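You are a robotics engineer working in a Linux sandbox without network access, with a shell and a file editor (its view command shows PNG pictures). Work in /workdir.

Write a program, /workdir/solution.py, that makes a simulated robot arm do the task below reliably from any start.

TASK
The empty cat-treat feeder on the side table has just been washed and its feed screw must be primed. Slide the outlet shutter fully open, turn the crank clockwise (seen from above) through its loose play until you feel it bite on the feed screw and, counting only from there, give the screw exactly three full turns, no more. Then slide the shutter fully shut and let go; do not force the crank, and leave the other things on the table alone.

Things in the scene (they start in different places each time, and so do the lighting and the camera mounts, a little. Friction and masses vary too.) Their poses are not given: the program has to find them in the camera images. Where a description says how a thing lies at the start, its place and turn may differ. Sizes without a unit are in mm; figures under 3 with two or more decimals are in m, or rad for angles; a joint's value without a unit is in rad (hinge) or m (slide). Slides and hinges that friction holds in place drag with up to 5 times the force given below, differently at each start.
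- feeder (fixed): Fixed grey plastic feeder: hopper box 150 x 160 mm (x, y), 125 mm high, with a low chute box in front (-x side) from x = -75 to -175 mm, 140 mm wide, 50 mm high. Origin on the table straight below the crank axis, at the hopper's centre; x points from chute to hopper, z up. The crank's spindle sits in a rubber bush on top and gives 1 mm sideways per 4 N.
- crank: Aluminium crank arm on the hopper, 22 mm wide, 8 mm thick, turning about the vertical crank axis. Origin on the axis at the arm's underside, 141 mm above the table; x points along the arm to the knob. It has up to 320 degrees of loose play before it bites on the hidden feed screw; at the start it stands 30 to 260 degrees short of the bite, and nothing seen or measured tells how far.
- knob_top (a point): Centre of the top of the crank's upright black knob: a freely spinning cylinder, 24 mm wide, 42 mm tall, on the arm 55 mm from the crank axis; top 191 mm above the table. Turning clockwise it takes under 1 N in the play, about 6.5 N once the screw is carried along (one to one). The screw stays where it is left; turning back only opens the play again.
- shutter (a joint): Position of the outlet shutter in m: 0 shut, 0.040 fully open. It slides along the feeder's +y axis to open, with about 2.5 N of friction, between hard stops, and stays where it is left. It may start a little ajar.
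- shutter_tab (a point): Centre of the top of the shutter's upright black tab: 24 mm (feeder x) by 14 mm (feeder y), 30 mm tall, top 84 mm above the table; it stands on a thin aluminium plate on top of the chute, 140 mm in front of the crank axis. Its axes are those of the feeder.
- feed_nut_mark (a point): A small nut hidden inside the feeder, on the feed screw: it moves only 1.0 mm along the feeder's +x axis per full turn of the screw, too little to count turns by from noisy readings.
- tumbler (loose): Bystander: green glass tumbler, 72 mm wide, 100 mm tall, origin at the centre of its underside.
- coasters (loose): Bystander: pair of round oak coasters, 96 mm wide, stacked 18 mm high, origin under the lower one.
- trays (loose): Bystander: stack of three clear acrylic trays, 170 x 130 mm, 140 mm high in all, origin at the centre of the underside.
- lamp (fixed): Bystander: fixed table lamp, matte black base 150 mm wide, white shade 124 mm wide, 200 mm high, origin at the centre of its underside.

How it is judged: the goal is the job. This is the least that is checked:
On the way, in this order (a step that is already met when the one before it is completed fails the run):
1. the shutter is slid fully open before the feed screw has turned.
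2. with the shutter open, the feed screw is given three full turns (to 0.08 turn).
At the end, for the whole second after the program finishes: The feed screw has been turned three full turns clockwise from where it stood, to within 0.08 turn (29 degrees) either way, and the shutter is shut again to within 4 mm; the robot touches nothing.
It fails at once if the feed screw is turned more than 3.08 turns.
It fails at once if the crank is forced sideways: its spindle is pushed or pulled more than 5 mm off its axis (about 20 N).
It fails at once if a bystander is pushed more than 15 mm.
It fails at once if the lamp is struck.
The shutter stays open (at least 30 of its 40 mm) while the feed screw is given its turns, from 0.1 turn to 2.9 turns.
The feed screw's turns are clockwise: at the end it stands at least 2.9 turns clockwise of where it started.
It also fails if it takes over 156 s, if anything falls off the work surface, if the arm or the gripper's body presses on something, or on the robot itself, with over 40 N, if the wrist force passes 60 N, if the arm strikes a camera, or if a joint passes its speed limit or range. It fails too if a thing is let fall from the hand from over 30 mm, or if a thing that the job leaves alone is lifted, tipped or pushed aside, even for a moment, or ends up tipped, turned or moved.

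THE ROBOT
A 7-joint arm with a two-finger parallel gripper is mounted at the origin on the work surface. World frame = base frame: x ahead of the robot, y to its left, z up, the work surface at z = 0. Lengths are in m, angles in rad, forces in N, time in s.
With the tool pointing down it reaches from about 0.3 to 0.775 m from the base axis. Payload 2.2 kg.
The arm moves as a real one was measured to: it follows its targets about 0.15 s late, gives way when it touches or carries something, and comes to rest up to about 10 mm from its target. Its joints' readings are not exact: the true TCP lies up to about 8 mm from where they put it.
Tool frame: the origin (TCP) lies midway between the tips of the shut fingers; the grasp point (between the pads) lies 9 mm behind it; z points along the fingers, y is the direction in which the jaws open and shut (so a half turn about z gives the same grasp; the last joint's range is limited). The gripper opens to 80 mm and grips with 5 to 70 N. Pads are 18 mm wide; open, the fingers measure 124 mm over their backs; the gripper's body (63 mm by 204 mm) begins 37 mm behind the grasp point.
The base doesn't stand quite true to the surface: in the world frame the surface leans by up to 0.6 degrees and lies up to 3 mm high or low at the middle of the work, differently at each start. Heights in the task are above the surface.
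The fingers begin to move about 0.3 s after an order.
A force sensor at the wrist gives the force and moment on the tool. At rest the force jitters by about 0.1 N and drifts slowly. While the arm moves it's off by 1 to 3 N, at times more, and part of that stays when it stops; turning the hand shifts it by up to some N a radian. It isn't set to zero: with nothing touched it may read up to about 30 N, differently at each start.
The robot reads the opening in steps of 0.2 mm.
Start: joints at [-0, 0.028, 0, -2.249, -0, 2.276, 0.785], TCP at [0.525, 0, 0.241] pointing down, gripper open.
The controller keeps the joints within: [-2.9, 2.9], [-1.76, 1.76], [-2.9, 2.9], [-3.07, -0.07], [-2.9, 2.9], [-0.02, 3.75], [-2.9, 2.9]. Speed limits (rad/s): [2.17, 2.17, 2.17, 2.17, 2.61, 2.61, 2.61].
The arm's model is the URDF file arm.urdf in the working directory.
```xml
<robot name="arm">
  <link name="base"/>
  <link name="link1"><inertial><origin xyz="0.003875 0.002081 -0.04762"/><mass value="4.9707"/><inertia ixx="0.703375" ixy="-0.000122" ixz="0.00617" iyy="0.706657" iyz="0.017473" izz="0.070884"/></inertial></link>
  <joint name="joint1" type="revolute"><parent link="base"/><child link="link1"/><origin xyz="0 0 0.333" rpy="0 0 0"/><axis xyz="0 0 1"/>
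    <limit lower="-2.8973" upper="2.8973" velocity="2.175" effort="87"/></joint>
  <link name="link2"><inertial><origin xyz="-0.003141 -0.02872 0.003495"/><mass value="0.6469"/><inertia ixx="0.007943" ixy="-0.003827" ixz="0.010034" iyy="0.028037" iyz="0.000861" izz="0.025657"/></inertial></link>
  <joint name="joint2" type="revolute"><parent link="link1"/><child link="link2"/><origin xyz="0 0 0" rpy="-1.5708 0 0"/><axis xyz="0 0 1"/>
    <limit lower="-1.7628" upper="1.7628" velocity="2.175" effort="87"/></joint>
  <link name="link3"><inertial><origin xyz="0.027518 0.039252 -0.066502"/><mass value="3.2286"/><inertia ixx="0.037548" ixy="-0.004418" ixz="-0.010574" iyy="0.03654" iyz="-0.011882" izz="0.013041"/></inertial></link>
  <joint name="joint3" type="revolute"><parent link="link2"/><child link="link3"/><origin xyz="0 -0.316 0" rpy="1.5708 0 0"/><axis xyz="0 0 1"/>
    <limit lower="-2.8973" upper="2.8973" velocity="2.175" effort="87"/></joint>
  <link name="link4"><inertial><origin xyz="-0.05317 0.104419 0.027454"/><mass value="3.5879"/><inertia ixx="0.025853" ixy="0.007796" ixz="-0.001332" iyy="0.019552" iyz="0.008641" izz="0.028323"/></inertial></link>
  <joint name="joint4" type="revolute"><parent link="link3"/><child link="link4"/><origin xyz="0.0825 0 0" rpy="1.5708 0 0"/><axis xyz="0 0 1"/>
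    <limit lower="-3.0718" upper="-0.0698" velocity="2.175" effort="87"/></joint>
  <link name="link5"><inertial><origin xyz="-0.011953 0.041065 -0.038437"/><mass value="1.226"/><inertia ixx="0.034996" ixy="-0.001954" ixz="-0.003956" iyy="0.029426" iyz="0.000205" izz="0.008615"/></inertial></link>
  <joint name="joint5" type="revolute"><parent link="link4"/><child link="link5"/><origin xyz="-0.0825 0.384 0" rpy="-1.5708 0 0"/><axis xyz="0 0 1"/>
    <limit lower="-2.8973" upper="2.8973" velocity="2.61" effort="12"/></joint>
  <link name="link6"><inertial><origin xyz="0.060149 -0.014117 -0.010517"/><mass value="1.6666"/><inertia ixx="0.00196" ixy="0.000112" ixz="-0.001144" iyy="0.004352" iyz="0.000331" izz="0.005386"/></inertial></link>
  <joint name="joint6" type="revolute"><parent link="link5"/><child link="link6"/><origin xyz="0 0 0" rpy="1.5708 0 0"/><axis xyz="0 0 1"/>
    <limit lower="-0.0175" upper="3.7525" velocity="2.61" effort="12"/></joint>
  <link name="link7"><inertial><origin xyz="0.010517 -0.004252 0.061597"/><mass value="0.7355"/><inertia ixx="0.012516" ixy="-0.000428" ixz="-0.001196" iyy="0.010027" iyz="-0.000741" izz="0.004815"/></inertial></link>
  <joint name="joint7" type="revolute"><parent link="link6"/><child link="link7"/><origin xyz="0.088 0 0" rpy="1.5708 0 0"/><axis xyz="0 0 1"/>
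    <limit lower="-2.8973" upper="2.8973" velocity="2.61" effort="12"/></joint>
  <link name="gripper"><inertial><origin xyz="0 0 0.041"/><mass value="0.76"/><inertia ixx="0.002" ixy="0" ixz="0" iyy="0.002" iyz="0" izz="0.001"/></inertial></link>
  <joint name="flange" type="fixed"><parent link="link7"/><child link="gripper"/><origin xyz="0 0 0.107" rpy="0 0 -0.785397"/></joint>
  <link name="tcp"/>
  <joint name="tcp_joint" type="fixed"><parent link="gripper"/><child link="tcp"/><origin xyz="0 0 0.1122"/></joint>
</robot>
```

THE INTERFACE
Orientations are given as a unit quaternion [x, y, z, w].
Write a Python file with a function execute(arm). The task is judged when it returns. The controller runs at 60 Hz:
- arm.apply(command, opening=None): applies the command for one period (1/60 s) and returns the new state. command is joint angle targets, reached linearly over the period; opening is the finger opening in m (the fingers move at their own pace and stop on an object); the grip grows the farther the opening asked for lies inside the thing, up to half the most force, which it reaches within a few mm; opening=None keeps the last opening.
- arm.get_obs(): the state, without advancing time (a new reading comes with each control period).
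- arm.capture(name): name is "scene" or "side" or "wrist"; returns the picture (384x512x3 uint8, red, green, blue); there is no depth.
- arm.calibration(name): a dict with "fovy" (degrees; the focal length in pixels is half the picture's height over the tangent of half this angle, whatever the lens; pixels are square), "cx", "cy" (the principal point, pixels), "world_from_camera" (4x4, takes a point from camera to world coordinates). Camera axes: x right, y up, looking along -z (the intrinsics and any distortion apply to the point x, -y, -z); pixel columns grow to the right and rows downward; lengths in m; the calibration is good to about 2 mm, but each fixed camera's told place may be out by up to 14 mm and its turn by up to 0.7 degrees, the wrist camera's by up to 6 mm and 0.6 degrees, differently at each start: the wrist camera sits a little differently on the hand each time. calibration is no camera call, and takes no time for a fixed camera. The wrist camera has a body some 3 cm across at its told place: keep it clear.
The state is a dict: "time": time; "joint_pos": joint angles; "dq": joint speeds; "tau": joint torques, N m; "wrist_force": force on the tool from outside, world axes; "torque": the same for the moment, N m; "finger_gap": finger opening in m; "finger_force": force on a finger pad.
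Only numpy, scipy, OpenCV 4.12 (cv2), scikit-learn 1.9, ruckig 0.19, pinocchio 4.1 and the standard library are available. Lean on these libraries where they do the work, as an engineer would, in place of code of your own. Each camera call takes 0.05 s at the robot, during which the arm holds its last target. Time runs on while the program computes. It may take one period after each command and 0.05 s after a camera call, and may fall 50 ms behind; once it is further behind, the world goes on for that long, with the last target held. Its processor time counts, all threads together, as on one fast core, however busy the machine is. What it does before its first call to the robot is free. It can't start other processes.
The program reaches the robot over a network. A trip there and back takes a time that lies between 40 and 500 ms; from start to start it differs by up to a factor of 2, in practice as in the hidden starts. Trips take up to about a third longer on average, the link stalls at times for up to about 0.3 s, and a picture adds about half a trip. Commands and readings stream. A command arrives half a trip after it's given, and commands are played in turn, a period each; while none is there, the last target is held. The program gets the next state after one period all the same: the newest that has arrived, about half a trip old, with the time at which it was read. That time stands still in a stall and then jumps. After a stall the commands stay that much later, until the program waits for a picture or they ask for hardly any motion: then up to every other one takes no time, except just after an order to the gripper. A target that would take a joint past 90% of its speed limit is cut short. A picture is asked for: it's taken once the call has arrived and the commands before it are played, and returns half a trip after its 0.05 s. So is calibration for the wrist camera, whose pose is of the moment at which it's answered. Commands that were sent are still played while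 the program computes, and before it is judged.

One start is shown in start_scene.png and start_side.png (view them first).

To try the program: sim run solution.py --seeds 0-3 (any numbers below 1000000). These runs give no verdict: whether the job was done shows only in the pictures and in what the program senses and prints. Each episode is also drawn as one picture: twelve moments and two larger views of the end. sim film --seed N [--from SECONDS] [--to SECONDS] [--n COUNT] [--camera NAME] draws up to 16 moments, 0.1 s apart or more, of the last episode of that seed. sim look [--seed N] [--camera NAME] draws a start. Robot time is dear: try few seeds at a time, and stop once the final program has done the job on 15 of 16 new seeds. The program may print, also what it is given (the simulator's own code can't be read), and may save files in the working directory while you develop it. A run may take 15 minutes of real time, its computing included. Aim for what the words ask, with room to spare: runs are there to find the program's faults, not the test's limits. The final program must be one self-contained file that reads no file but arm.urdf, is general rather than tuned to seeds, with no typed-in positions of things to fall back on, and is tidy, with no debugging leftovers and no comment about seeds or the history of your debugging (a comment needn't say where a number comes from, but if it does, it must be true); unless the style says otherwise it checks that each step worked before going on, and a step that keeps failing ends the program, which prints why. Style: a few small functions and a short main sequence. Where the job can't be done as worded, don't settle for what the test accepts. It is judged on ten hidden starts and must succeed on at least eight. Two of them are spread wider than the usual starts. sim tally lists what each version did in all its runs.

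View /workdir/start_scene.png

View /workdir/start_side.png

```bash
cd /workdir; ls -la; sim --help; sim run --help; sim look --help; sim film --help; nproc
```

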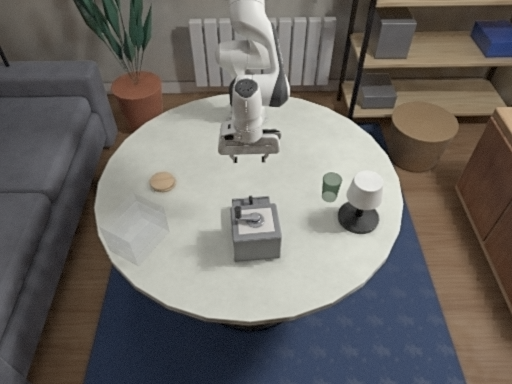

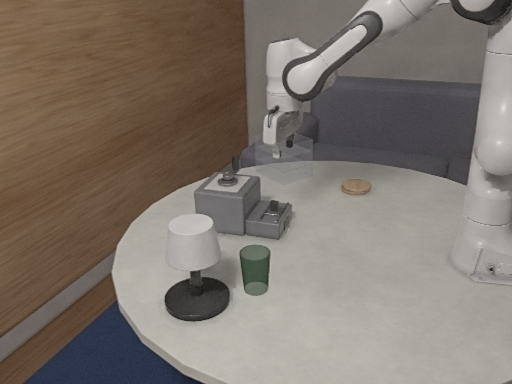

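```text
total 500
drwxr-xr-x  3 agent agent   4096 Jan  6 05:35 .
drwxr-xr-x 23 root  root    4096 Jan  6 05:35 ..
-rw-r--r--  1 agent agent   3571 Jan  1  1970 arm.urdf
drwxr-xr-x  2 agent agent   4096 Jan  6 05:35 pics
-rw-r--r--  1 agent agent 257046 Jan  1  1970 start_scene.png
-rw-r--r--  1 agent agent 237480 Jan  1  1970 start_side.png
usage: sim [-h] {run,look,film,tally} ...

positional arguments:
  {run,look,film,tally}

options:
  -h, --help            show this help message and exit
usage: sim run [-h] [--seeds SEEDS] [--film] program

positional arguments:
  program

options:
  -h, --help     show this help message and exit
  --seeds SEEDS
  --film
usage: sim look [-h] [--seed SEED] [--camera CAMERA]

options:
  -h, --help       show this help message and exit
  --seed SEED
  --camera CAMERA
usage: sim film [-h] [--seed SEED] [--from START] [--to STOP] [--n N]
                [--camera CAMERA]

options:
  -h, --help       show this help message and exit
  --seed SEED
  --from START
  --to STOP
  --n N
  --camera CAMERA
4
```

```bash
cd /workdir; for s in 0 1 2 3; do sim look --seed $s; done; sim look --seed 0 --camera wrist; ls pics; python3 -c "import cv2,pinocchio,ruckig;print(cv2.__version__)"; python3 -c "import matplotlib"
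```

```text
picture: /workdir/pics/look_1.png
picture: /workdir/pics/look_2.png
picture: /workdir/pics/look_3.png
picture: /workdir/pics/look_4.png
picture: /workdir/pics/look_5.png
look_1.png
look_2.png
look_3.png
look_4.png
look_5.png
4.12.0
Traceback (most recent call last):
  File "<string>", line 1, in <module>
    import matplotlib
ModuleNotFoundError: No module named 'matplotlib'
```

View /workdir/pics/look_1.png

View /workdir/pics/look_2.png

View /workdir/pics/look_3.png

View /workdir/pics/look_5.png

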